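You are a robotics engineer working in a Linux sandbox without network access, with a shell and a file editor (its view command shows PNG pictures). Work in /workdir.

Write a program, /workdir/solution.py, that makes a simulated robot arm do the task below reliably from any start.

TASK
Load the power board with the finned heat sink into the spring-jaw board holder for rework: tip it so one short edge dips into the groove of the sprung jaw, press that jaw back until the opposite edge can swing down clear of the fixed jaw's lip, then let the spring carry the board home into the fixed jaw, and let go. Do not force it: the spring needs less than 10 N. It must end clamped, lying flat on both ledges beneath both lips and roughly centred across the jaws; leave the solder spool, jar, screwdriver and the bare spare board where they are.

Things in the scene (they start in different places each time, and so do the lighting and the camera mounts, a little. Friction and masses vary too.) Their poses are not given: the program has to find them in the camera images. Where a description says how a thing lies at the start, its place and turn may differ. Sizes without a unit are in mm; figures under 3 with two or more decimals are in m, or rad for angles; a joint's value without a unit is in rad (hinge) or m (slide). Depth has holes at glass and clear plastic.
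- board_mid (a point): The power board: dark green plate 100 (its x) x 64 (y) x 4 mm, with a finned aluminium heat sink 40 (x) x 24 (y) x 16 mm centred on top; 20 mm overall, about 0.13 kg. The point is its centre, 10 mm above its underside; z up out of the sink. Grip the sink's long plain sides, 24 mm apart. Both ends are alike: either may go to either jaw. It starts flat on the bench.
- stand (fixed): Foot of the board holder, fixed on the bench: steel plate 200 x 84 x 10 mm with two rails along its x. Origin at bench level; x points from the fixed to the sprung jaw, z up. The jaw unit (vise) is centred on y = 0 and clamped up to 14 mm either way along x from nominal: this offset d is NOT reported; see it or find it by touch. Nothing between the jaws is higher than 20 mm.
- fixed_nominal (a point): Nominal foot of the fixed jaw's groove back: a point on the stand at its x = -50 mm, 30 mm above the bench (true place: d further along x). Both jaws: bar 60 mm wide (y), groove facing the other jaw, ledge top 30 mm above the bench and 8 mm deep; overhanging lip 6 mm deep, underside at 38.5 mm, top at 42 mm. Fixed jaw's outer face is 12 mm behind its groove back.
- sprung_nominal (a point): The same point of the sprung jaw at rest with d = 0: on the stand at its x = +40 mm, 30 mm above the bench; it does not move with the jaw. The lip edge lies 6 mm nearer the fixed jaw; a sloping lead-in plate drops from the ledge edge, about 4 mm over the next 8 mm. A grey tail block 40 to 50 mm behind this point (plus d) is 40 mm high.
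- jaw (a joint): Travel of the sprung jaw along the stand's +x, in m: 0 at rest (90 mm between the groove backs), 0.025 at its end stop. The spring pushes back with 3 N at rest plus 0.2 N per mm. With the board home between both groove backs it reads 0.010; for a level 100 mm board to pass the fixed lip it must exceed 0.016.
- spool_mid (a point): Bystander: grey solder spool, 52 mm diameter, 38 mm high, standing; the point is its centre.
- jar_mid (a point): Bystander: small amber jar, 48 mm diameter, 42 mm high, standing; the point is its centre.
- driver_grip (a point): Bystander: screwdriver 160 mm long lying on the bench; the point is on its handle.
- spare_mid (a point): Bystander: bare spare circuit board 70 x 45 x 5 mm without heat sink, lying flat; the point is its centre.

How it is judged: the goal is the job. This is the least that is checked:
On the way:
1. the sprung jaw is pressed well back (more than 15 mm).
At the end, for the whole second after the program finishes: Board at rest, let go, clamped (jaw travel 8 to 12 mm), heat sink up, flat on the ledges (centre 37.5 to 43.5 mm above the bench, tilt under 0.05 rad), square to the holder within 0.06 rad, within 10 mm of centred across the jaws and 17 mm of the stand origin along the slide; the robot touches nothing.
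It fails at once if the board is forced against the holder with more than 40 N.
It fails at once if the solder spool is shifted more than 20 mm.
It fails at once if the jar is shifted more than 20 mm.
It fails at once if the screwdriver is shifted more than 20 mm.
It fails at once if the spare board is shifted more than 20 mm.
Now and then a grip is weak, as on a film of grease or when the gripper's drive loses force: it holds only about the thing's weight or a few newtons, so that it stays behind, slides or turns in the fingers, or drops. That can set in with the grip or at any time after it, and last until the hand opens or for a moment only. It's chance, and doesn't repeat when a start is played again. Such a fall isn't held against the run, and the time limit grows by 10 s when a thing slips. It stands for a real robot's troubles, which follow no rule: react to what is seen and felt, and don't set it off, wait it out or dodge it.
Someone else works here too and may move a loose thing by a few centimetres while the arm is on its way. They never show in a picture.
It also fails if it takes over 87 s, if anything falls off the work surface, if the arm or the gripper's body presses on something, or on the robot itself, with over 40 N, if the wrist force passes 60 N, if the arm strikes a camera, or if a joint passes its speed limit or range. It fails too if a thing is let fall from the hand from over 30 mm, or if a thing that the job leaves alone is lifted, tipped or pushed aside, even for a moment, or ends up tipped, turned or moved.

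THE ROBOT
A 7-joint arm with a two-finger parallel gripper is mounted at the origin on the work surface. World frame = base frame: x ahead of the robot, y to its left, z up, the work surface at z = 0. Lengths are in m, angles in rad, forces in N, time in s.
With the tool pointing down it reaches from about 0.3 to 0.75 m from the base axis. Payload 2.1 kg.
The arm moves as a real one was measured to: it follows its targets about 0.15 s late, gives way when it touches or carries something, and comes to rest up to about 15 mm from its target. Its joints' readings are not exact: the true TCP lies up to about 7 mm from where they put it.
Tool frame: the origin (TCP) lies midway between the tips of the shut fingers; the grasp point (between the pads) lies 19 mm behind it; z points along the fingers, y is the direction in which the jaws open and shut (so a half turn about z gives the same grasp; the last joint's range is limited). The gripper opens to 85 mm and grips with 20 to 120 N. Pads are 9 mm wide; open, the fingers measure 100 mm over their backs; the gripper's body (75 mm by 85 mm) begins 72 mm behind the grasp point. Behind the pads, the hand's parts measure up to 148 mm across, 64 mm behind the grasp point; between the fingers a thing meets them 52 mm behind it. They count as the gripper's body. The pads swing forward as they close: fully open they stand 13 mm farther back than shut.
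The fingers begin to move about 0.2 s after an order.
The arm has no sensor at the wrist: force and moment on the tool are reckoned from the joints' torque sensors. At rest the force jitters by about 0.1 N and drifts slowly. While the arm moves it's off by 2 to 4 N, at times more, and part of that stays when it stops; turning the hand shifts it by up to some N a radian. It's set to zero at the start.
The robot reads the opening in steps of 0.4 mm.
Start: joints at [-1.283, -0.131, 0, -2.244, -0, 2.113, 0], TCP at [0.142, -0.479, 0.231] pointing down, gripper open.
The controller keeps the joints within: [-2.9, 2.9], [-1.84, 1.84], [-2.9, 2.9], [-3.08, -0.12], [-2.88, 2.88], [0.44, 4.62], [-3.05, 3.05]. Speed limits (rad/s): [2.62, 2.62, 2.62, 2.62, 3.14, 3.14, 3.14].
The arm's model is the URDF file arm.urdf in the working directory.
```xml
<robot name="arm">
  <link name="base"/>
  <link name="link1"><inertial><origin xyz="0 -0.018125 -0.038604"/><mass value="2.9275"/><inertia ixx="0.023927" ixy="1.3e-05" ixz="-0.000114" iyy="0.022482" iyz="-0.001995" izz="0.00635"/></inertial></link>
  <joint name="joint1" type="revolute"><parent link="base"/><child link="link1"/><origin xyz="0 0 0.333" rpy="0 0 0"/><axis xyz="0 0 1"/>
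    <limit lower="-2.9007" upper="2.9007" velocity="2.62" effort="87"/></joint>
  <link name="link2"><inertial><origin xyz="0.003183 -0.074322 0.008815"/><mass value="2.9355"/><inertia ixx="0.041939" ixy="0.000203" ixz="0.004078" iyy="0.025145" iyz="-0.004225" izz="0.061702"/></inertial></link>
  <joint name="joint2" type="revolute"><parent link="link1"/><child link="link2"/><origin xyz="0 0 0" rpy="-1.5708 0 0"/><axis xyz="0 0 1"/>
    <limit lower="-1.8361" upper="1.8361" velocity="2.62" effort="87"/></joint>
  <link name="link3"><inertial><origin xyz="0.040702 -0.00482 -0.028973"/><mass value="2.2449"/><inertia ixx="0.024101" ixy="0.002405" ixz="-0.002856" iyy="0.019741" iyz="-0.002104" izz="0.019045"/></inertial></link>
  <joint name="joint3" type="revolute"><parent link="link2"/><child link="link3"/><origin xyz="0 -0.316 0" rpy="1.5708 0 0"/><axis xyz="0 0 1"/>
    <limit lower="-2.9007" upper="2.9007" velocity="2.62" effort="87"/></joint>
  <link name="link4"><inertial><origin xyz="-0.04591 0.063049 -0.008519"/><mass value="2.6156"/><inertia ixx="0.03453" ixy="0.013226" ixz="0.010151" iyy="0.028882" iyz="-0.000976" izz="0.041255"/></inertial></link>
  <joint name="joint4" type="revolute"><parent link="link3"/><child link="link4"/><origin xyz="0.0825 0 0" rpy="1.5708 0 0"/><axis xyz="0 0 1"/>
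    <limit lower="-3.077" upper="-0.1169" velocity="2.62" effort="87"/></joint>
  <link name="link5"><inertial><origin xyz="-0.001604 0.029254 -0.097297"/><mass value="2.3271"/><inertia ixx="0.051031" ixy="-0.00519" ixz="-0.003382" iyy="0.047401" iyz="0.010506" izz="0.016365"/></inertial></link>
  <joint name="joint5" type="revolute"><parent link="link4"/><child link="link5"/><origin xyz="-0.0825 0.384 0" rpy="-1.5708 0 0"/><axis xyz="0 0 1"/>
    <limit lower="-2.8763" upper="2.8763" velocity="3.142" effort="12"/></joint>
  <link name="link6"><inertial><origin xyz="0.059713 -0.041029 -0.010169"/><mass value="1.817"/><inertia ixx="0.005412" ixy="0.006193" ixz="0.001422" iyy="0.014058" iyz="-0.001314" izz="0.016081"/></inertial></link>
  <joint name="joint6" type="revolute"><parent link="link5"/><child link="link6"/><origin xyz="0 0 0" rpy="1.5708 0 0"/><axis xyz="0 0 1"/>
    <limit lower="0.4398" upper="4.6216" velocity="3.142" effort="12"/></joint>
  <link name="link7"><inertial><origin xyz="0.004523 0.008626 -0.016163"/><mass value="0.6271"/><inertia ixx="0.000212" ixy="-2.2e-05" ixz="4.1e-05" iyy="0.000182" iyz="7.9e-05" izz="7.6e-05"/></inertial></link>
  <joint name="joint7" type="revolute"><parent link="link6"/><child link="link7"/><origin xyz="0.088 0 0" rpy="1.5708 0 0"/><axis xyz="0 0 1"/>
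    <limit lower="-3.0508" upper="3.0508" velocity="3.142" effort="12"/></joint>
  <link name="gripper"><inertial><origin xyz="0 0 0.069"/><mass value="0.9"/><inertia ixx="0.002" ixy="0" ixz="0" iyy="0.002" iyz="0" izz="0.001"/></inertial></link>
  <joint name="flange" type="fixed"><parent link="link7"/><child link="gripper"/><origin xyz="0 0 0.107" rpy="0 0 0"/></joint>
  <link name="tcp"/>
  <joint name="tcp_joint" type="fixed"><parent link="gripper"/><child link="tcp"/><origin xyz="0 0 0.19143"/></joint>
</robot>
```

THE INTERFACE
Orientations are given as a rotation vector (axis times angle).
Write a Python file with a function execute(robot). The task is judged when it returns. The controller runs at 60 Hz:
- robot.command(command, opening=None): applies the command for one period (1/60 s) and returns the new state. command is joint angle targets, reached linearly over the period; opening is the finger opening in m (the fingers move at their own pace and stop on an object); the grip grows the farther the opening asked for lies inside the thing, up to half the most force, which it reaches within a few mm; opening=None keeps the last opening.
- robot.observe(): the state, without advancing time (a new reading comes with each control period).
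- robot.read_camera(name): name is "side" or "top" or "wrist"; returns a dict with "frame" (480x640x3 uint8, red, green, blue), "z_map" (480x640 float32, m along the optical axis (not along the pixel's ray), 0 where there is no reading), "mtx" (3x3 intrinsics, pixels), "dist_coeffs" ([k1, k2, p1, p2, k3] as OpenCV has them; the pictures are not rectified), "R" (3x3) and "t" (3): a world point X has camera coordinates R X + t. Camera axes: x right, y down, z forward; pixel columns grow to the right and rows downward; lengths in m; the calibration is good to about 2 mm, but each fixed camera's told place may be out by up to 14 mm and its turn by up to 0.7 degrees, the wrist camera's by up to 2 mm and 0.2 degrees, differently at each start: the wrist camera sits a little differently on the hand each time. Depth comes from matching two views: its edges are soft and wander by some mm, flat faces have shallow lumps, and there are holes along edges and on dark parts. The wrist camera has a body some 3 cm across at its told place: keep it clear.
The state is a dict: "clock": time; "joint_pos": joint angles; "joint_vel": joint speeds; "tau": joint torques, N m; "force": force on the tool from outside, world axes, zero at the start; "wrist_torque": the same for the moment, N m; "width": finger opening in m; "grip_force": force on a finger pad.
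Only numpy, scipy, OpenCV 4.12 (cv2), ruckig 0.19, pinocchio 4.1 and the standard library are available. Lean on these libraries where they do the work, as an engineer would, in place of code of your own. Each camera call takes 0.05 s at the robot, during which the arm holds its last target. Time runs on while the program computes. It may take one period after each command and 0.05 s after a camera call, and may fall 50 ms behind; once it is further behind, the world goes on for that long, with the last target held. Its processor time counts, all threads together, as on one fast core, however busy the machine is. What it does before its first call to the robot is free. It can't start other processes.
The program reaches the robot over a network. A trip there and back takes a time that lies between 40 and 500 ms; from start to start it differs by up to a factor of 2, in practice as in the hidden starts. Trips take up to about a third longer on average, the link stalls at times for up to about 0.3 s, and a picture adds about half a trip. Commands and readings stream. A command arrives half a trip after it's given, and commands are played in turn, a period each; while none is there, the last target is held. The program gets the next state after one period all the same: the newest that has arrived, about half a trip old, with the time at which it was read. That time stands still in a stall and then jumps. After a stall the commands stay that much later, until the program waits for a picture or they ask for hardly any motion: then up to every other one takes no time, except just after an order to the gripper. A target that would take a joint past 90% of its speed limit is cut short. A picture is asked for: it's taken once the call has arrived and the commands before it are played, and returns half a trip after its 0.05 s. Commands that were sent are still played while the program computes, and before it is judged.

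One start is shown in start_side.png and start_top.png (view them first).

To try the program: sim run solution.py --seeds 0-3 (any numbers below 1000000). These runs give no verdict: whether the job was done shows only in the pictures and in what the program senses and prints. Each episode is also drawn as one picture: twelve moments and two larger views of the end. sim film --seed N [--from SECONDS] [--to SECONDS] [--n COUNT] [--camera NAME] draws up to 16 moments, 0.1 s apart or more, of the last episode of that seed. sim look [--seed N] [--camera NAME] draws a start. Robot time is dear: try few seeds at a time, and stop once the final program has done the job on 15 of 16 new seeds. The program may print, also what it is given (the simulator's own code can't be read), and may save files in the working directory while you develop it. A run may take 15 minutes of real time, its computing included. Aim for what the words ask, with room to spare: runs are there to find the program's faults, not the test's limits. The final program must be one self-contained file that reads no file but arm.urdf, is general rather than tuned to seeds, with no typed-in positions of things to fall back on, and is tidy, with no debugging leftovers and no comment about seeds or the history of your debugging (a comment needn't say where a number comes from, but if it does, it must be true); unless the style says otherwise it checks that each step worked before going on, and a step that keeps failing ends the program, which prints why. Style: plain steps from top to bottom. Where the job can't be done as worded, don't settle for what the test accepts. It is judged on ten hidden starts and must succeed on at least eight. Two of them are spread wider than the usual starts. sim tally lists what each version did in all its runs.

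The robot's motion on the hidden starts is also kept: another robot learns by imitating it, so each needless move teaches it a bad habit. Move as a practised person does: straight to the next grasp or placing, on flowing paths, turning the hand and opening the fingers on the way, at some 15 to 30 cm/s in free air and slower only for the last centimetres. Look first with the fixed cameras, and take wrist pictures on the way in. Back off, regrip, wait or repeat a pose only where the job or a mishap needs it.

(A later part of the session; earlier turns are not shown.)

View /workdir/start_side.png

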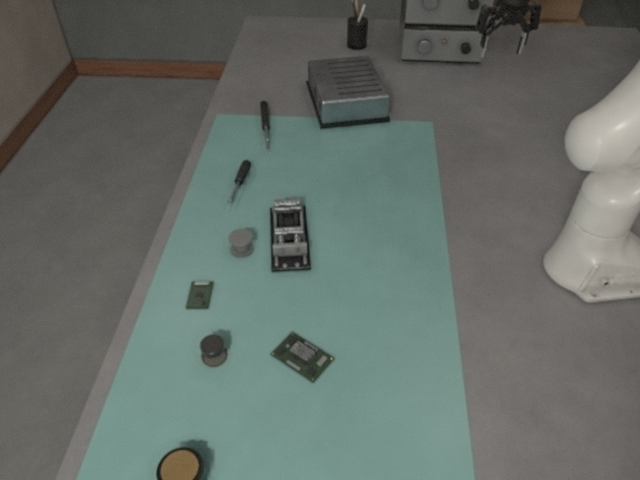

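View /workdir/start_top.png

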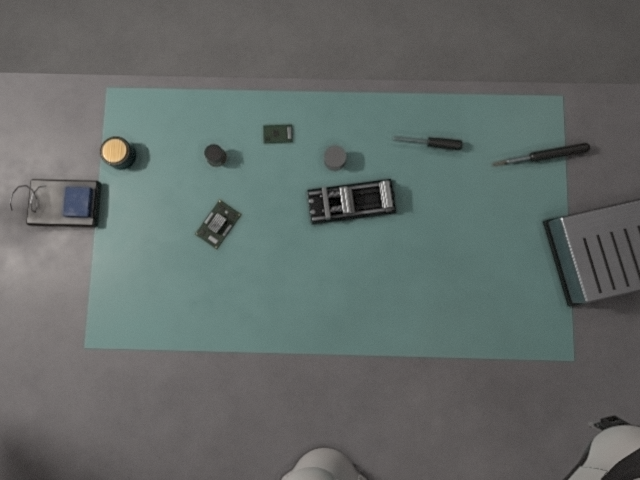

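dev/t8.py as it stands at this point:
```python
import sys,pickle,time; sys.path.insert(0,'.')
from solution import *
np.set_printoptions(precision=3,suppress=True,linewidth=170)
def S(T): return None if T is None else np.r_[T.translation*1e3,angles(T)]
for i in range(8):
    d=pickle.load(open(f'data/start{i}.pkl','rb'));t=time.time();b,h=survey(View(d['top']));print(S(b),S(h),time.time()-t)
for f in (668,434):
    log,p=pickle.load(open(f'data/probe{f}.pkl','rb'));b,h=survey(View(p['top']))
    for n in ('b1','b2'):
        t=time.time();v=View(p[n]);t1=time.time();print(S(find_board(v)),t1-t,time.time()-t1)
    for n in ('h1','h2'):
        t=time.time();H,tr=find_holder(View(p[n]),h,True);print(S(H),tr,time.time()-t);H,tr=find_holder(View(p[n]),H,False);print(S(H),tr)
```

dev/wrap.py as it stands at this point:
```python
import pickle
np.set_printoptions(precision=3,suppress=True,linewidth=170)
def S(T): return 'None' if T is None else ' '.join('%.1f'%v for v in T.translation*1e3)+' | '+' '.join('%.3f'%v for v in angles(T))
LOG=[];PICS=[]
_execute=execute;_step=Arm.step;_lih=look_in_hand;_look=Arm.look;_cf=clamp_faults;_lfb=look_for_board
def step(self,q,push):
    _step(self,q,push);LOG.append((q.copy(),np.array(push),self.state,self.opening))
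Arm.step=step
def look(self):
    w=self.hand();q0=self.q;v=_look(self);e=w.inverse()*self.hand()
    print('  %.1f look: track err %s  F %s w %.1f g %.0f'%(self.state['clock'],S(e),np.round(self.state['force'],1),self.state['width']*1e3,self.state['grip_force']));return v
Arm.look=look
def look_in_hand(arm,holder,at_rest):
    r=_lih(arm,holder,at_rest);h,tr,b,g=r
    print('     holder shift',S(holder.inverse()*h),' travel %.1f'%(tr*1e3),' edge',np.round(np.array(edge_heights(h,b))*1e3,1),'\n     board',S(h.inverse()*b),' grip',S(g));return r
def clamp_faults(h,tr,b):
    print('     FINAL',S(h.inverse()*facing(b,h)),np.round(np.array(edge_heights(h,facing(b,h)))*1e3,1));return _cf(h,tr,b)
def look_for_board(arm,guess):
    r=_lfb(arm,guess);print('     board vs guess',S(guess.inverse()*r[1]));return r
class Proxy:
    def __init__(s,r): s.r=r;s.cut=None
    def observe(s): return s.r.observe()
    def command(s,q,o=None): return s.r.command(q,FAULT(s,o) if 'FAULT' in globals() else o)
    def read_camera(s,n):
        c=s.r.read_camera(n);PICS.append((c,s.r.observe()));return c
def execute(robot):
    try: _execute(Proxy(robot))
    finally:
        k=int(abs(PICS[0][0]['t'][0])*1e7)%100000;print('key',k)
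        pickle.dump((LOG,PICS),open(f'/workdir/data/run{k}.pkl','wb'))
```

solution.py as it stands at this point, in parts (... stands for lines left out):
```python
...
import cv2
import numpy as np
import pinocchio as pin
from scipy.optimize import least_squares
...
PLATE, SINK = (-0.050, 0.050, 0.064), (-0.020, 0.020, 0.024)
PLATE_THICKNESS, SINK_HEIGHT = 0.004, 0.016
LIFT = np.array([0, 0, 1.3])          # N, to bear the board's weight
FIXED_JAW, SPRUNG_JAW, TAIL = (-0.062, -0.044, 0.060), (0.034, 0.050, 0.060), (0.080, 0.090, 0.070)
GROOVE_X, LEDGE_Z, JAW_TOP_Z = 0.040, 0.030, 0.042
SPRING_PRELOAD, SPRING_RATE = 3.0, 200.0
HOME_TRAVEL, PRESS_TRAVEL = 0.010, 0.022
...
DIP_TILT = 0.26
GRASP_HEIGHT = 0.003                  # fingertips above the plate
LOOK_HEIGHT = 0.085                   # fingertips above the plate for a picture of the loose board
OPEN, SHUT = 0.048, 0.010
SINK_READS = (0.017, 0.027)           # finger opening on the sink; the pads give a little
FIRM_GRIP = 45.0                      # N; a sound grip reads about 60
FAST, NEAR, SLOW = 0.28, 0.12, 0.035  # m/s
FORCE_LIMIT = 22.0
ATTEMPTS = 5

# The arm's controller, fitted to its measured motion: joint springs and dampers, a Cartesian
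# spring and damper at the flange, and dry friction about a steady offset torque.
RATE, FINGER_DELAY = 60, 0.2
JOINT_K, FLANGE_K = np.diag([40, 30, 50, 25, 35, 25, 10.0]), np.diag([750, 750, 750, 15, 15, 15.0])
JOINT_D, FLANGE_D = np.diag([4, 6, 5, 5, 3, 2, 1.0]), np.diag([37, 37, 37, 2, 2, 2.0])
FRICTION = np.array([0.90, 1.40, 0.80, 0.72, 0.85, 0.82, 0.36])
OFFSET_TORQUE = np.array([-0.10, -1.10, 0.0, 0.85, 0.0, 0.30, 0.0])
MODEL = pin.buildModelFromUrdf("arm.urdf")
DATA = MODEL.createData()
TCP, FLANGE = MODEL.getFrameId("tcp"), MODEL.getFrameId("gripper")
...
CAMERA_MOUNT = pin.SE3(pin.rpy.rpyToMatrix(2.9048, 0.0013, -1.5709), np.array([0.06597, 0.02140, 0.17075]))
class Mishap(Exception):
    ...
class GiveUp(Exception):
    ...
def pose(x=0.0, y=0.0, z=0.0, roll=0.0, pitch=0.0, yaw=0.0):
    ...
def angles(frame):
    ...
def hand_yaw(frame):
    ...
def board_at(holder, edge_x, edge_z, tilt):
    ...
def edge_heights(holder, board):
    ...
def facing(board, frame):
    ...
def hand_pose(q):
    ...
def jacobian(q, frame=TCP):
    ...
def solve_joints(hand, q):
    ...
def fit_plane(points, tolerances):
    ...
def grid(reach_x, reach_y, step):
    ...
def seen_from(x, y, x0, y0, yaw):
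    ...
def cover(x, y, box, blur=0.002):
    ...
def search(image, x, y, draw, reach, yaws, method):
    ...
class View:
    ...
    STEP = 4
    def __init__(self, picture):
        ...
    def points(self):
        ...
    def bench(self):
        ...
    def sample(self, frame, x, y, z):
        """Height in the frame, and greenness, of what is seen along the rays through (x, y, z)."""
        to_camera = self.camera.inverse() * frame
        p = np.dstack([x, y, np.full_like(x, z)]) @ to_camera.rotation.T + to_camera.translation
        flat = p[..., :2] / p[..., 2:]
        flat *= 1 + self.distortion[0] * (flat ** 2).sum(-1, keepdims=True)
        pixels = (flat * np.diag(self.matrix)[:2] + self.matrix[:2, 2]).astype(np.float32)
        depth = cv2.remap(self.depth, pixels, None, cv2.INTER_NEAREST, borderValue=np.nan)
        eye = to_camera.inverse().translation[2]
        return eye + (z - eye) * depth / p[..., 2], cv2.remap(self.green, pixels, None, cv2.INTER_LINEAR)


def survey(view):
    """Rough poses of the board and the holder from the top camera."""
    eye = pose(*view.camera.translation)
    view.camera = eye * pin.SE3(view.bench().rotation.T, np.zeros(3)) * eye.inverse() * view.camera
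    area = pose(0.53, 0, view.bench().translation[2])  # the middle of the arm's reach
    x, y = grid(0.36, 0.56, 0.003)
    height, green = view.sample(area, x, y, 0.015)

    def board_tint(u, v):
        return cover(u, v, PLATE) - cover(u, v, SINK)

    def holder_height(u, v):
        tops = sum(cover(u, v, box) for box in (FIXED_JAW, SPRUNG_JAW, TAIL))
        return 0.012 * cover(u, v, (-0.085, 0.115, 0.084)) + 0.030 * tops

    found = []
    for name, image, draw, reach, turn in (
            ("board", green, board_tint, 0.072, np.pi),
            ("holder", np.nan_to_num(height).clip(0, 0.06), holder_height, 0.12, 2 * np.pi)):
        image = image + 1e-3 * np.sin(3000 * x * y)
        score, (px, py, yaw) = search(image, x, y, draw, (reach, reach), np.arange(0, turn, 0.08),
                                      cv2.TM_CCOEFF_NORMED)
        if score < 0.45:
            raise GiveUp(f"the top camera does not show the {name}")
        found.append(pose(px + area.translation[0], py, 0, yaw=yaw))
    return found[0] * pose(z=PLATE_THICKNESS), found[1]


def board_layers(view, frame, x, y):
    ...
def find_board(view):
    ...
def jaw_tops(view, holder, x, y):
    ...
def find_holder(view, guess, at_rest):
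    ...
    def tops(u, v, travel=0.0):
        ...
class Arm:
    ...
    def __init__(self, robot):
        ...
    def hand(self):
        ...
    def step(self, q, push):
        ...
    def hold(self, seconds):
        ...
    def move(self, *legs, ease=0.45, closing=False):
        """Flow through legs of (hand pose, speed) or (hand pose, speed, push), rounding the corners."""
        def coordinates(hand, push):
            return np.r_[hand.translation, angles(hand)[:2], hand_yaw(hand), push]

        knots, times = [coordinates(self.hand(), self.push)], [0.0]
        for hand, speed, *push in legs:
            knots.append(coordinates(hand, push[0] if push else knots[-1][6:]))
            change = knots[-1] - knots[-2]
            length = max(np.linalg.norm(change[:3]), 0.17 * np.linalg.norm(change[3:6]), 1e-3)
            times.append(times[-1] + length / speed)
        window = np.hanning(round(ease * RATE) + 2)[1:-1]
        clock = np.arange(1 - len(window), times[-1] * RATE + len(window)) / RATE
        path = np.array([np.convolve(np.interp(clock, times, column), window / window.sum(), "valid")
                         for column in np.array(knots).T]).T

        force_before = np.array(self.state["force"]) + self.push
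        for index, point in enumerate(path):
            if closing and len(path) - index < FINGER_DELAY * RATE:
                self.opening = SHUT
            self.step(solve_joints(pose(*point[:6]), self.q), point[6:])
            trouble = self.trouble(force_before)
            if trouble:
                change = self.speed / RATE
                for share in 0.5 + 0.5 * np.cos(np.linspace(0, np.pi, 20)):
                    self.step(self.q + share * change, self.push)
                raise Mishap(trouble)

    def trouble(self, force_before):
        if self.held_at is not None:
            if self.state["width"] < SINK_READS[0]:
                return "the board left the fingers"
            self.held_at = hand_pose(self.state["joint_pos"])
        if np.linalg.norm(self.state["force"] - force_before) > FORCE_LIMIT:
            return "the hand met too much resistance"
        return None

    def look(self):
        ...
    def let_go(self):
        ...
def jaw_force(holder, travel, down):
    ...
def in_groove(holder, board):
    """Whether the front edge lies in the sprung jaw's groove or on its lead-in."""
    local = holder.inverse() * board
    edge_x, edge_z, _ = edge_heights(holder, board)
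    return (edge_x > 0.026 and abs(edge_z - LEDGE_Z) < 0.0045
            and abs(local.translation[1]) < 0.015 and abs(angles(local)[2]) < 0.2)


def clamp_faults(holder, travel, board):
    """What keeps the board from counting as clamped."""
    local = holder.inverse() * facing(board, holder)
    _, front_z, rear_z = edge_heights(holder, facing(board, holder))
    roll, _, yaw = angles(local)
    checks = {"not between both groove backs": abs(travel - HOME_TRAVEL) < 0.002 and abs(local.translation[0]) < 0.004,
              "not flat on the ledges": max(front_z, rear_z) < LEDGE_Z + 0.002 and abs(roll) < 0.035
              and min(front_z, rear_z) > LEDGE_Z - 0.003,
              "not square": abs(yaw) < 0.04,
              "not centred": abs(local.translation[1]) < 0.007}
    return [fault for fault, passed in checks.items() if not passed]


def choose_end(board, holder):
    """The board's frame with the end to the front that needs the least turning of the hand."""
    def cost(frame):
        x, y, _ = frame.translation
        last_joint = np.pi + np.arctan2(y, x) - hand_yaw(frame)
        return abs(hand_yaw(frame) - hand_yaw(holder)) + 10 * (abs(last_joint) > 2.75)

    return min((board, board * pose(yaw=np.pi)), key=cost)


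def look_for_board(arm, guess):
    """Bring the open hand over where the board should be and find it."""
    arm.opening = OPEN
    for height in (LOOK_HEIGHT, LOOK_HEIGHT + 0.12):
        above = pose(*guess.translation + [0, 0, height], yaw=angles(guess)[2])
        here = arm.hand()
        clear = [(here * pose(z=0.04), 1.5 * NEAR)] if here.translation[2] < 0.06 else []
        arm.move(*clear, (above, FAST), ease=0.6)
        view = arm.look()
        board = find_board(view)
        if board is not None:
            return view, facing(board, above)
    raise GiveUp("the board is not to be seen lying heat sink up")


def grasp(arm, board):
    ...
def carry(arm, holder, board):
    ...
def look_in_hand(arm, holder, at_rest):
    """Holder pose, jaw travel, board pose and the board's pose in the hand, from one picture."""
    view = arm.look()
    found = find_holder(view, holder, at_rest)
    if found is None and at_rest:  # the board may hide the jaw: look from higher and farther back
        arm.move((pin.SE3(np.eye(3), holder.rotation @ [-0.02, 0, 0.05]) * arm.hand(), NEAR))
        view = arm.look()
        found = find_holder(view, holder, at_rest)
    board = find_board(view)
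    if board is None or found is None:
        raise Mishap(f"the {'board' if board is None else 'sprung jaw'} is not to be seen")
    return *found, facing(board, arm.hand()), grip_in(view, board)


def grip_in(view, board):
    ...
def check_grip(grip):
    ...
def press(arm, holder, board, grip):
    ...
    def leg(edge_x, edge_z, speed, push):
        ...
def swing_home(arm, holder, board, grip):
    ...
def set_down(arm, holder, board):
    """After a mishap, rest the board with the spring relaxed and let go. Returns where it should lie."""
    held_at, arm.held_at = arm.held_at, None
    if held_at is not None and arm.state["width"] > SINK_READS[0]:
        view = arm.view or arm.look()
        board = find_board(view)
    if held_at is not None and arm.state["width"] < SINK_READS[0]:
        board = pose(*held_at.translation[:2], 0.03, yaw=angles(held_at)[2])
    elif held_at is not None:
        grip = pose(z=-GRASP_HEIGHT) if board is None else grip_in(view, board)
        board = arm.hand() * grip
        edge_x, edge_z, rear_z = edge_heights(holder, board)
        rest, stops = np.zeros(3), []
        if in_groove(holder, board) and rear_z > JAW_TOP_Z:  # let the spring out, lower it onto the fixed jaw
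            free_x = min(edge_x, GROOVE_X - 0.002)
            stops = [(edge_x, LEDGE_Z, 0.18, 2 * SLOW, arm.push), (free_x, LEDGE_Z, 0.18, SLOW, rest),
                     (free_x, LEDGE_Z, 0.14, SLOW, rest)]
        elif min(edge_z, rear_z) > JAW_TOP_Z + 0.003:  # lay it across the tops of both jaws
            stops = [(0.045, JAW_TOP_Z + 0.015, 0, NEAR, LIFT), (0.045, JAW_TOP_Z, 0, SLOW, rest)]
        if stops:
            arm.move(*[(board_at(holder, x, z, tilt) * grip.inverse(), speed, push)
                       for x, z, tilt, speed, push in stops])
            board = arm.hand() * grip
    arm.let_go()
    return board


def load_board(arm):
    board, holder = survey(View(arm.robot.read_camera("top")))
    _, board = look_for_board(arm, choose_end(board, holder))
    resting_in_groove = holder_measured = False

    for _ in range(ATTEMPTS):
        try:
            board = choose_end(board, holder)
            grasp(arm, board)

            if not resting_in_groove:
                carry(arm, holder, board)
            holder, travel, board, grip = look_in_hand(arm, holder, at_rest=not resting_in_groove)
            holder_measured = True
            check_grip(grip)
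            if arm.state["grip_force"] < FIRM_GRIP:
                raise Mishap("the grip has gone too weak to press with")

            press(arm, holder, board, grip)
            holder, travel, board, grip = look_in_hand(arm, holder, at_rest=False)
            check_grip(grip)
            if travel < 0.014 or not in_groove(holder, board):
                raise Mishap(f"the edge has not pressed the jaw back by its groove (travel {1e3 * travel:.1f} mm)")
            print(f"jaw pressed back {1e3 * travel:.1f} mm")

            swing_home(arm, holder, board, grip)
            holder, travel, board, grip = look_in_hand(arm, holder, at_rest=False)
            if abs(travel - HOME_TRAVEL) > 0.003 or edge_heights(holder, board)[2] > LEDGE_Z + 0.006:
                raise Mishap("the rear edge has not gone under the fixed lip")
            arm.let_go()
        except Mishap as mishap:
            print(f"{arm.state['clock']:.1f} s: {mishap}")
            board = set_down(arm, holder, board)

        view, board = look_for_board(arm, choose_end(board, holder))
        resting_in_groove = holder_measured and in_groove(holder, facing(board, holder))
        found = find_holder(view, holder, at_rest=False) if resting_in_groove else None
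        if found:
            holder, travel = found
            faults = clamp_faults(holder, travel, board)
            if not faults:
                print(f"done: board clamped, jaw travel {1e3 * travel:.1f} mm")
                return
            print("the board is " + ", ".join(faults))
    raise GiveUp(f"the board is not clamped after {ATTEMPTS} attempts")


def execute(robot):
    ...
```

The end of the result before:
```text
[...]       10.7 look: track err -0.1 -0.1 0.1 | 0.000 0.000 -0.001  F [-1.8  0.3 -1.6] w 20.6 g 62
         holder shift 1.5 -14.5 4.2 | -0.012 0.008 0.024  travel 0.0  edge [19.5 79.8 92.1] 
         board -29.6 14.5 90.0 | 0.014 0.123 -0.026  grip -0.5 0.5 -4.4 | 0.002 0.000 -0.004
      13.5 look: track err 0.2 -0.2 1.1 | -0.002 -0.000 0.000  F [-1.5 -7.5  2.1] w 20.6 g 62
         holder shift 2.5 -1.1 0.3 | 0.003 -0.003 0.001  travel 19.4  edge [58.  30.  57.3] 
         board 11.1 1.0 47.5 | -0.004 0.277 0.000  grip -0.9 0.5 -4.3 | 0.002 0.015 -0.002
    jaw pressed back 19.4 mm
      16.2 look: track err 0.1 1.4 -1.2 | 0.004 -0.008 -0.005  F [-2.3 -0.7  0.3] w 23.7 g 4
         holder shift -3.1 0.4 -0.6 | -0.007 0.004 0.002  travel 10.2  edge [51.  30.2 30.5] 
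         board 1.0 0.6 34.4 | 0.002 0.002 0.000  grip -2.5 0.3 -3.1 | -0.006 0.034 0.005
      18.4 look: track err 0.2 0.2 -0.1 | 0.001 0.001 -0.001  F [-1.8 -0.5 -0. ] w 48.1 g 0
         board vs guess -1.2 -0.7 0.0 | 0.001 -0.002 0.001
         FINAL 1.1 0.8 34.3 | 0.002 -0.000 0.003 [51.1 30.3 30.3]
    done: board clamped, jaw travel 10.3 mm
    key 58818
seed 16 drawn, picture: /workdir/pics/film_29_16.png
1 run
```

```bash
cd /workdir; python3 - <<'E'
exec(open('dev/ed.py').read())
rep('''        p = np.dstack([x, y, np.full_like(x, z)]) @ to_camera.rotation.T + to_camera.translation
        flat = p[..., :2] / p[..., 2:]
        flat *= 1 + self.distortion[0] * (flat ** 2).sum(-1, keepdims=True)
        pixels = (flat * np.diag(self.matrix)[:2] + self.matrix[:2, 2]).astype(np.float32)
        depth = cv2.remap(self.depth, pixels, None, cv2.INTER_NEAREST, borderValue=np.nan)
        eye = to_camera.inverse().translation[2]
        return eye + (z - eye) * depth / p[..., 2], cv2.remap(self.green, pixels, None, cv2.INTER_LINEAR)
''','''        step = x[0, 1] - x[0, 0]
        cell_to_camera = np.c_[step * to_camera.rotation[:, :2], to_camera.act(np.array([x[0, 0], y[0, 0], z]))]
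        pixels = cv2.initUndistortRectifyMap(self.matrix, self.distortion, np.linalg.inv(cell_to_camera),
                                             np.eye(3), x.shape[::-1], cv2.CV_32FC1)
        depth = cv2.remap(self.depth, *pixels, cv2.INTER_NEAREST, borderValue=np.nan)
        plane_depth = to_camera.homogeneous[2, 0] * x + to_camera.homogeneous[2, 1] * y + to_camera.homogeneous[2, 2:] @ [z, 1]
        eye = to_camera.inverse().translation[2]
        return eye + (z - eye) * depth / plane_depth, cv2.remap(self.green, *pixels, cv2.INTER_LINEAR)
''')
rep('''        plane_depth = to_camera.homogeneous[2, 0] * x + to_camera.homogeneous[2, 1] * y + to_camera.homogeneous[2, 2:] @ [z, 1]
''','''        axis = to_camera.rotation[2]
        plane_depth = axis[0] * x + axis[1] * y + axis[2] * z + to_camera.translation[2]
''')
rep('''        image = image + 1e-3 * np.sin(3000 * x * y)
''','''        image = image + np.random.default_rng(0).normal(0, 1e-3, x.shape)  # blank patches have no correlation
''')
rep('''    eye = pose(*view.camera.translation)
''','''    eye = pose(*view.camera.translation)  # turn the camera's told pose until the bench lies level
''')
rep('''        force_before = np.array(self.state["force"]) + self.push
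''','')
rep("self.trouble(force_before)","self.trouble()")
rep("def trouble(self, force_before):","def trouble(self):")
rep('''self.state["force"] - force_before''','''self.state["force"]''')
rep("FORCE_LIMIT = 22.0","FORCE_LIMIT = 25.0                    # N")
rep('''def choose_end(board, holder):
    """The board's frame with the end to the front that needs the least turning of the hand."""
''','''def choose_end(board, towards, last_joint_limit):
    """The board's frame with that end to the front which the hand can take nearest to a given turn."""
''')
rep("abs(hand_yaw(frame) - hand_yaw(holder)) + 10 * (abs(last_joint) > 2.75)","abs(hand_yaw(frame) - hand_yaw(towards)) + 10 * (abs(last_joint) > last_joint_limit)")
rep('''def look_for_board(arm, guess):
    """Bring the open hand over where the board should be and find it."""
    arm.opening = OPEN
''','''def look_for_board(arm, guess, towards):
    """Bring the open hand over where the board should be and find it."""
    guess = choose_end(guess, towards, 2.7)
    arm.opening = OPEN
''')
rep('''        view = arm.look()
        board = find_board(view)
        if board is not None:
            return view, facing(board, above)
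''','''        board = find_board(arm.look())
        if board is not None:
            return choose_end(board, above, 2.92)
''')
rep("_, board = look_for_board(arm, choose_end(board, holder))\n    resting","board = look_for_board(arm, board, towards=holder)\n    resting")
rep("            board = choose_end(board, holder)\n","")
rep('''        view, board = look_for_board(arm, choose_end(board, holder))
        resting_in_groove = holder_measured and in_groove(holder, facing(board, holder))
        found = find_holder(view, holder''','''        board = look_for_board(arm, board, towards=arm.hand())
        resting_in_groove = holder_measured and in_groove(holder, board)
        found = find_holder(arm.view, holder''')
rep("    local = holder.inverse() * facing(board, holder)\n    _, front_z, rear_z = edge_heights(holder, facing(board, holder))","    local = holder.inverse() * board\n    _, front_z, rear_z = edge_heights(holder, board)")
rep("rear_z > JAW_TOP_Z:  # let","rear_z > JAW_TOP_Z - 0.002:  # let")
E
python3 - <<'E'
s=open('/workdir/dev/wrap.py').read()
s=s.replace("def look_for_board(arm,guess):\n    r=_lfb(arm,guess);print('     board vs guess',S(guess.inverse()*r[1]));return r","def look_for_board(arm,guess,towards):\n    r=_lfb(arm,guess,towards);print('     board vs guess',S(guess.inverse()*r));return r")
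open('/workdir/dev/wrap.py','w').write(s)
E
python3 dev/t8.py | tail -12; cat -n solution.py | sed -n '1,60p;315,620p'
```

```text
[559.12  226.706   7.38   -0.006  -0.01    0.878] 0.009014368057250977 0.07033252716064453
[558.401 227.409   7.396  -0.007  -0.008   0.878] 0.005934476852416992 0.07024621963500977
[667.177 -72.878   3.726  -0.013   0.004   1.169] 0.0 0.03769969940185547
[667.192 -73.144   3.758  -0.013   0.004   1.169] 0.0002975981518101025
[667.215 -71.22    4.002  -0.008   0.002   1.17 ] 0.0 0.036911964416503906
[667.199 -71.328   3.994  -0.008   0.002   1.171] 0.0004130107674571133
[619.533 200.523   7.31   -0.014  -0.004   1.117] 0.004569530487060547 0.06520724296569824
[618.631 201.479   7.326  -0.014  -0.006   1.113] 0.0046770572662353516 0.06882882118225098
[ 448.769 -107.997    2.367   -0.006    0.015    2.013] 0.0 0.03792691230773926
[ 448.736 -107.953    2.372   -0.006    0.015    2.013] 0.00011985608414188324
[ 448.465 -104.337    2.565   -0.003    0.01     2.016] 0.0 0.03756093978881836
[ 448.408 -104.186    2.558   -0.003    0.01     2.016] 0.00010681516270347488
     1	"""Load the power board into the spring-jaw holder.
     2	
     3	Frames (metres, radians):
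     4	  hand    origin at the TCP, x towards the wrist camera, z from the fingertips to the wrist
     5	  board   origin in the middle of the plate's top face, x along its length, z out of the sink
     6	  holder  the stand's frame moved along with the jaw unit, x from the fixed to the sprung jaw
     7	The board's front edge is the one on the camera's side; it goes into the sprung jaw.
     8	"""
     9	import cv2
    10	import numpy as np
    11	import pinocchio as pin
    12	from scipy.optimize import least_squares
    13	
    14	cv2.setNumThreads(1)
    15	
    16	# Board and holder. A box is (x from, x to, width).
    17	PLATE, SINK = (-0.050, 0.050, 0.064), (-0.020, 0.020, 0.024)
    18	PLATE_THICKNESS, SINK_HEIGHT = 0.004, 0.016
    19	LIFT = np.array([0, 0, 1.3])          # N, to bear the board's weight
    20	FIXED_JAW, SPRUNG_JAW, TAIL = (-0.062, -0.044, 0.060), (0.034, 0.050, 0.060), (0.080, 0.090, 0.070)
    21	GROOVE_X, LEDGE_Z, JAW_TOP_Z = 0.040, 0.030, 0.042
    22	SPRING_PRELOAD, SPRING_RATE = 3.0, 200.0
    23	HOME_TRAVEL, PRESS_TRAVEL = 0.010, 0.022
    24	
    25	# How the job is done.
    26	DIP_TILT = 0.26
    27	GRASP_HEIGHT = 0.003                  # fingertips above the plate
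    28	LOOK_HEIGHT = 0.085                   # fingertips above the plate for a picture of the loose board
    29	OPEN, SHUT = 0.048, 0.010
    30	SINK_READS = (0.017, 0.027)           # finger opening on the sink; the pads give a little
    31	FIRM_GRIP = 45.0                      # N; a sound grip reads about 60
    32	FAST, NEAR, SLOW = 0.28, 0.12, 0.035  # m/s
    33	FORCE_LIMIT = 25.0                    # N
    34	ATTEMPTS = 5
    35	
    36	# The arm's controller, fitted to its measured motion: joint springs and dampers, a Cartesian
    37	# spring and damper at the flange, and dry friction about a steady offset torque.
    38	RATE, FINGER_DELAY = 60, 0.2
    39	JOINT_K, FLANGE_K = np.diag([40, 30, 50, 25, 35, 25, 10.0]), np.diag([750, 750, 750, 15, 15, 15.0])
    40	JOINT_D, FLANGE_D = np.diag([4, 6, 5, 5, 3, 2, 1.0]), np.diag([37, 37, 37, 2, 2, 2.0])
    41	FRICTION = np.array([0.90, 1.40, 0.80, 0.72, 0.85, 0.82, 0.36])
    42	OFFSET_TORQUE = np.array([-0.10, -1.10, 0.0, 0.85, 0.0, 0.30, 0.0])
    43	
    44	MODEL = pin.buildModelFromUrdf("arm.urdf")
    45	DATA = MODEL.createData()
    46	TCP, FLANGE = MODEL.getFrameId("tcp"), MODEL.getFrameId("gripper")
    47	# The wrist camera's told pose in the hand frame.
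    48	CAMERA_MOUNT = pin.SE3(pin.rpy.rpyToMatrix(2.9048, 0.0013, -1.5709), np.array([0.06597, 0.02140, 0.17075]))
    49	
    50	
    51	class Mishap(Exception):
    52	    """A step went wrong in a way that a fresh grip can put right."""
    53	
    54	
    55	class GiveUp(Exception):
    56	    """The job cannot be finished."""
    57	
    58	
    59	# ---------------------------------------------------------------- geometry
    60	
   315	    rise = np.median(height[on_jaw]) - JAW_TOP_Z
   316	    return holder * pose(fit.x[0], fit.x[1], rise, yaw=fit.x[2]), fit.x[3]
   317	
   318	
   319	# ---------------------------------------------------------------- motion
   320	
   321	class Arm:
   322	    """Smooth hand paths, with the arm's friction and the expected load fed forward."""
   323	
   324	    def __init__(self, robot):
   325	        self.robot = robot
   326	        self.state = robot.observe()
   327	        self.q = np.array(self.state["joint_pos"])  # where the arm is meant to be
   328	        self.speed = np.zeros(7)
   329	        self.drag = np.zeros(7)                     # each joint's direction of friction, -1 to 1
   330	        self.push = np.zeros(3)                     # force that the hand is meant to exert
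   331	        self.opening = None
   332	        self.held_at = None                         # hand pose when the sink was last felt
   333	        self.view = None                            # wrist picture taken since the last motion
   334	
   335	    def hand(self):
   336	        return hand_pose(self.q)
   337	
   338	    def step(self, q, push):
   339	        speed = (q - self.q) * RATE
   340	        self.drag = np.clip(self.drag + np.clip(speed / 0.012, -0.25, 0.25), -1, 1)
   341	        flange = jacobian(q, FLANGE)
   342	        torque = (FRICTION * self.drag + OFFSET_TORQUE + jacobian(q)[:3].T @ push
   343	                  + (JOINT_D + flange.T @ FLANGE_D @ flange) @ speed
   344	                  + pin.crba(MODEL, DATA, q) @ (speed - self.speed) * RATE)
   345	        target = q + np.linalg.solve(JOINT_K + flange.T @ FLANGE_K @ flange, torque)
   346	        self.q, self.speed, self.push, self.view = q, speed, push, None
   347	        self.state = self.robot.command(target, self.opening)
   348	
   349	    def hold(self, seconds):
   350	        for _ in range(round(seconds * RATE)):
   351	            self.step(self.q, self.push)
   352	
   353	    def move(self, *legs, ease=0.45, closing=False):
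   354	        """Flow through legs of (hand pose, speed) or (hand pose, speed, push), rounding the corners."""
   355	        def coordinates(hand, push):
   356	            return np.r_[hand.translation, angles(hand)[:2], hand_yaw(hand), push]
   357	
   358	        knots, times = [coordinates(self.hand(), self.push)], [0.0]
   359	        for hand, speed, *push in legs:
   360	            knots.append(coordinates(hand, push[0] if push else knots[-1][6:]))
   361	            change = knots[-1] - knots[-2]
   362	            length = max(np.linalg.norm(change[:3]), 0.17 * np.linalg.norm(change[3:6]), 1e-3)
   363	            times.append(times[-1] + length / speed)
   364	        window = np.hanning(round(ease * RATE) + 2)[1:-1]
   365	        clock = np.arange(1 - len(window), times[-1] * RATE + len(window)) / RATE
   366	        path = np.array([np.convolve(np.interp(clock, times, column), window / window.sum(), "valid")
   367	                         for column in np.array(knots).T]).T
   368	
   369	        for index, point in enumerate(path):
   370	            if closing and len(path) - index < FINGER_DELAY * RATE:
   371	                self.opening = SHUT
   372	            self.step(solve_joints(pose(*point[:6]), self.q), point[6:])
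   373	            trouble = self.trouble()
   374	            if trouble:
   375	                change = self.speed / RATE
   376	                for share in 0.5 + 0.5 * np.cos(np.linspace(0, np.pi, 20)):
   377	                    self.step(self.q + share * change, self.push)
   378	                raise Mishap(trouble)
   379	
   380	    def trouble(self):
   381	        if self.held_at is not None:
   382	            if self.state["width"] < SINK_READS[0]:
   383	                return "the board left the fingers"
   384	            self.held_at = hand_pose(self.state["joint_pos"])
   385	        if np.linalg.norm(self.state["force"]) > FORCE_LIMIT:
   386	            return "the hand met too much resistance"
   387	        return None
   388	
   389	    def look(self):
   390	        """Take a wrist picture, and go on from where the arm really is."""
   391	        self.hold(0.1)
   392	        self.view = View(self.robot.read_camera("wrist"))
   393	        self.state = self.robot.observe()
   394	        self.q = np.array(self.state["joint_pos"])
   395	        return self.view
   396	
   397	    def let_go(self):
   398	        self.opening, self.held_at = OPEN, None
   399	        self.hold(FINGER_DELAY)
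   400	        self.move((self.hand(), SLOW, np.zeros(3)), ease=0.15)
   401	
   402	
   403	# ---------------------------------------------------------------- the steps
   404	
   405	def jaw_force(holder, travel, down):
   406	    """What the hand exerts to hold the jaw back and the board lightly on the ledge."""
   407	    spring = 0.0 if travel is None else SPRING_PRELOAD + SPRING_RATE * travel
   408	    return holder.rotation @ np.array([spring, 0, -down])
   409	
   410	
   411	def in_groove(holder, board):
   412	    """Whether the front edge lies in the sprung jaw's groove or on its lead-in."""
   413	    local = holder.inverse() * board
   414	    edge_x, edge_z, _ = edge_heights(holder, board)
   415	    return (edge_x > 0.026 and abs(edge_z - LEDGE_Z) < 0.0045
   416	            and abs(local.translation[1]) < 0.015 and abs(angles(local)[2]) < 0.2)
   417	
   418	
   419	def clamp_faults(holder, travel, board):
   420	    """What keeps the board from counting as clamped."""
   421	    local = holder.inverse() * board
   422	    _, front_z, rear_z = edge_heights(holder, board)
   423	    roll, _, yaw = angles(local)
   424	    checks = {"not between both groove backs": abs(travel - HOME_TRAVEL) < 0.002 and abs(local.translation[0]) < 0.004,
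   425	              "not flat on the ledges": max(front_z, rear_z) < LEDGE_Z + 0.002 and abs(roll) < 0.035
   426	              and min(front_z, rear_z) > LEDGE_Z - 0.003,
   427	              "not square": abs(yaw) < 0.04,
   428	              "not centred": abs(local.translation[1]) < 0.007}
   429	    return [fault for fault, passed in checks.items() if not passed]
   430	
   431	
   432	def choose_end(board, towards, last_joint_limit):
   433	    """The board's frame with that end to the front which the hand can take nearest to a given turn."""
   434	    def cost(frame):
   435	        x, y, _ = frame.translation
   436	        last_joint = np.pi + np.arctan2(y, x) - hand_yaw(frame)
   437	        return abs(hand_yaw(frame) - hand_yaw(towards)) + 10 * (abs(last_joint) > last_joint_limit)
   438	
   439	    return min((board, board * pose(yaw=np.pi)), key=cost)
   440	
   441	
   442	def look_for_board(arm, guess, towards):
   443	    """Bring the open hand over where the board should be and find it."""
   444	    guess = choose_end(guess, towards, 2.7)
   445	    arm.opening = OPEN
   446	    for height in (LOOK_HEIGHT, LOOK_HEIGHT + 0.12):
   447	        above = pose(*guess.translation + [0, 0, height], yaw=angles(guess)[2])
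   448	        here = arm.hand()
   449	        clear = [(here * pose(z=0.04), 1.5 * NEAR)] if here.translation[2] < 0.06 else []
   450	        arm.move(*clear, (above, FAST), ease=0.6)
   451	        board = find_board(arm.look())
   452	        if board is not None:
   453	            return choose_end(board, above, 2.92)
   454	    raise GiveUp("the board is not to be seen lying heat sink up")
   455	
   456	
   457	def grasp(arm, board):
   458	    """Come down along the board's normal and grip the sink's long sides."""
   459	    hand = board * pose(z=GRASP_HEIGHT)
   460	    arm.move((hand * pose(z=0.035), 1.5 * NEAR), (hand * pose(z=0.012), NEAR), (hand, 2 * SLOW), closing=True)
   461	    for _ in range(round(1.5 * RATE)):
   462	        arm.hold(1 / RATE)
   463	        width, force = arm.state["width"], arm.state["grip_force"]
   464	        if SINK_READS[0] < width < SINK_READS[1] and force > FIRM_GRIP:
   465	            arm.held_at = arm.hand()
   466	            return
   467	        if width < SINK_READS[0]:
   468	            break
   469	    raise Mishap(f"no firm grip on the sink ({1e3 * width:.0f} mm, {force:.0f} N)")
   470	
   471	
   472	def carry(arm, holder, board):
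   473	    """Lift the board clear and bring it over the holder, beginning to tip it."""
   474	    hand, legs = arm.hand(), []
   475	    slope = board.rotation[2, 0]
   476	    if abs(slope) > 0.06:  # propped on something: draw its low end out from under any lip first
   477	        hand = hand * pose(0.012 * np.sign(slope), 0, 0.001)
   478	        legs.append((hand, SLOW, LIFT))
   479	    legs.append((pose(z=max(0.080 - hand.translation[2], 0.03)) * hand, 1.5 * NEAR, LIFT))
   480	    legs.append((board_at(holder, 0.022, 0.085, DIP_TILT / 2) * pose(z=GRASP_HEIGHT), FAST))
   481	    arm.move(*legs, ease=0.55)
   482	
   483	
   484	def look_in_hand(arm, holder, at_rest):
   485	    """Holder pose, jaw travel, board pose and the board's pose in the hand, from one picture."""
   486	    view = arm.look()
   487	    found = find_holder(view, holder, at_rest)
   488	    if found is None and at_rest:  # the board may hide the jaw: look from higher and farther back
   489	        arm.move((pin.SE3(np.eye(3), holder.rotation @ [-0.02, 0, 0.05]) * arm.hand(), NEAR))
   490	        view = arm.look()
   491	        found = find_holder(view, holder, at_rest)
   492	    board = find_board(view)
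   493	    if board is None or found is None:
   494	        raise Mishap(f"the {'board' if board is None else 'sprung jaw'} is not to be seen")
   495	    return *found, facing(board, arm.hand()), grip_in(view, board)
   496	
   497	
   498	def grip_in(view, board):
   499	    """The board's pose in the hand at the moment of a wrist picture."""
   500	    hand = view.camera * CAMERA_MOUNT.inverse()
   501	    return hand.inverse() * facing(board, hand)
   502	
   503	
   504	def check_grip(grip):
   505	    roll, pitch, _ = angles(grip)
   506	    x, y, z = grip.inverse().translation
   507	    if abs(x) > 0.014 or abs(y) > 0.006 or z > 0.010 or abs(pitch) > 0.25 or abs(roll) > 0.15:
   508	        raise Mishap("the board has slipped in the fingers")
   509	
   510	
   511	def press(arm, holder, board, grip):
   512	    """Dip the front edge into the sprung jaw's groove and press the jaw back."""
   513	    engaged = in_groove(holder, board)
   514	    tilt = angles(holder.inverse() * board)[1] + 0.025 if engaged else DIP_TILT
   515	    back = GROOVE_X - PLATE_THICKNESS * np.sin(tilt)
   516	
   517	    def leg(edge_x, edge_z, speed, push):
   518	        return board_at(holder, edge_x, edge_z, tilt) * grip.inverse(), speed, push
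   519	
   520	    if engaged:
   521	        edge_x, legs = edge_heights(holder, board)[0], []
   522	    else:
   523	        edge_x, legs = 0.026, [leg(0.021, 0.048, 1.2 * NEAR, LIFT), leg(0.026, LEDGE_Z + 0.001, 1.5 * SLOW, LIFT)]
   524	    if edge_x < back - 0.002:
   525	        legs.append(leg(back - 0.002, LEDGE_Z, SLOW, jaw_force(holder, None, 0.5)))
   526	    for travel in (max(edge_x - back, 0) + 0.001, PRESS_TRAVEL):
   527	        legs.append(leg(back + travel, LEDGE_Z, SLOW, jaw_force(holder, travel, 0.5)))
   528	    arm.move(*legs, ease=0.35)
   529	
   530	
   531	def swing_home(arm, holder, board, grip):
   532	    """Swing the rear edge down past the fixed lip and give way to the spring."""
   533	    mid_groove = LEDGE_Z + 0.0025
   534	    highest = max(edge_heights(holder, board)[2], mid_groove)
   535	    legs = []
   536	    for travel, rear_z, holding_jaw, down, speed in (
   537	            (0.0205, JAW_TOP_Z + 0.006, True, 0.5, 1.5 * SLOW),
   538	            (0.0195, JAW_TOP_Z - 0.004, True, 0.5, SLOW),
   539	            (0.014, mid_groove, True, 0.5, 0.7 * SLOW),
   540	            (0.011, LEDGE_Z + 0.0005, True, 1.0, 0.5 * SLOW),
   541	            (0.009, LEDGE_Z - 0.0005, False, 1.5, 0.3 * SLOW)):
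   542	        tilt = np.arcsin((min(rear_z, highest) - LEDGE_Z) / (2 * PLATE[1]))
   543	        target = board_at(holder, GROOVE_X + travel - PLATE_THICKNESS * np.sin(tilt), LEDGE_Z, tilt)
   544	        legs.append((target * grip.inverse(), speed, jaw_force(holder, travel if holding_jaw else None, down)))
   545	    arm.move(*legs, ease=0.3)
   546	
   547	
   548	def set_down(arm, holder, board):
   549	    """After a mishap, rest the board with the spring relaxed and let go. Returns where it should lie."""
   550	    held_at, arm.held_at = arm.held_at, None
   551	    if held_at is not None and arm.state["width"] > SINK_READS[0]:
   552	        view = arm.view or arm.look()
   553	        board = find_board(view)
   554	    if held_at is not None and arm.state["width"] < SINK_READS[0]:
   555	        board = pose(*held_at.translation[:2], 0.03, yaw=angles(held_at)[2])
   556	    elif held_at is not None:
   557	        grip = pose(z=-GRASP_HEIGHT) if board is None else grip_in(view, board)
   558	        board = arm.hand() * grip
   559	        edge_x, edge_z, rear_z = edge_heights(holder, board)
   560	        rest, stops = np.zeros(3), []
   561	        if in_groove(holder, board) and rear_z > JAW_TOP_Z - 0.002:  # let the spring out, lower it onto the fixed jaw
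   562	            free_x = min(edge_x, GROOVE_X - 0.002)
   563	            stops = [(edge_x, LEDGE_Z, 0.18, 2 * SLOW, arm.push), (free_x, LEDGE_Z, 0.18, SLOW, rest),
   564	                     (free_x, LEDGE_Z, 0.14, SLOW, rest)]
   565	        elif min(edge_z, rear_z) > JAW_TOP_Z + 0.003:  # lay it across the tops of both jaws
   566	            stops = [(0.045, JAW_TOP_Z + 0.015, 0, NEAR, LIFT), (0.045, JAW_TOP_Z, 0, SLOW, rest)]
   567	        if stops:
   568	            arm.move(*[(board_at(holder, x, z, tilt) * grip.inverse(), speed, push)
   569	                       for x, z, tilt, speed, push in stops])
   570	            board = arm.hand() * grip
   571	    arm.let_go()
   572	    return board
   573	
   574	
   575	def load_board(arm):
   576	    board, holder = survey(View(arm.robot.read_camera("top")))
   577	    board = look_for_board(arm, board, towards=holder)
   578	    resting_in_groove = holder_measured = False
   579	
   580	    for _ in range(ATTEMPTS):
   581	        try:
   582	            grasp(arm, board)
   583	
   584	            if not resting_in_groove:
   585	                carry(arm, holder, board)
   586	            holder, travel, board, grip = look_in_hand(arm, holder, at_rest=not resting_in_groove)
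   587	            holder_measured = True
   588	            check_grip(grip)
   589	            if arm.state["grip_force"] < FIRM_GRIP:
   590	                raise Mishap("the grip has gone too weak to press with")
   591	
   592	            press(arm, holder, board, grip)
   593	            holder, travel, board, grip = look_in_hand(arm, holder, at_rest=False)
   594	            check_grip(grip)
   595	            if travel < 0.014 or not in_groove(holder, board):
   596	                raise Mishap(f"the edge has not pressed the jaw back by its groove (travel {1e3 * travel:.1f} mm)")
   597	            print(f"jaw pressed back {1e3 * travel:.1f} mm")
   598	
   599	            swing_home(arm, holder, board, grip)
   600	            holder, travel, board, grip = look_in_hand(arm, holder, at_rest=False)
   601	            if abs(travel - HOME_TRAVEL) > 0.003 or edge_heights(holder, board)[2] > LEDGE_Z + 0.006:
   602	                raise Mishap("the rear edge has not gone under the fixed lip")
   603	            arm.let_go()
   604	        except Mishap as mishap:
   605	            print(f"{arm.state['clock']:.1f} s: {mishap}")
   606	            board = set_down(arm, holder, board)
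   607	
   608	        board = look_for_board(arm, board, towards=arm.hand())
   609	        resting_in_groove = holder_measured and in_groove(holder, board)
   610	        found = find_holder(arm.view, holder, at_rest=False) if resting_in_groove else None
   611	        if found:
   612	            holder, travel = found
   613	            faults = clamp_faults(holder, travel, board)
   614	            if not faults:
   615	                print(f"done: board clamped, jaw travel {1e3 * travel:.1f} mm")
   616	                return
   617	            print("the board is " + ", ".join(faults))
   618	    raise GiveUp(f"the board is not clamped after {ATTEMPTS} attempts")
   619	
   620
```

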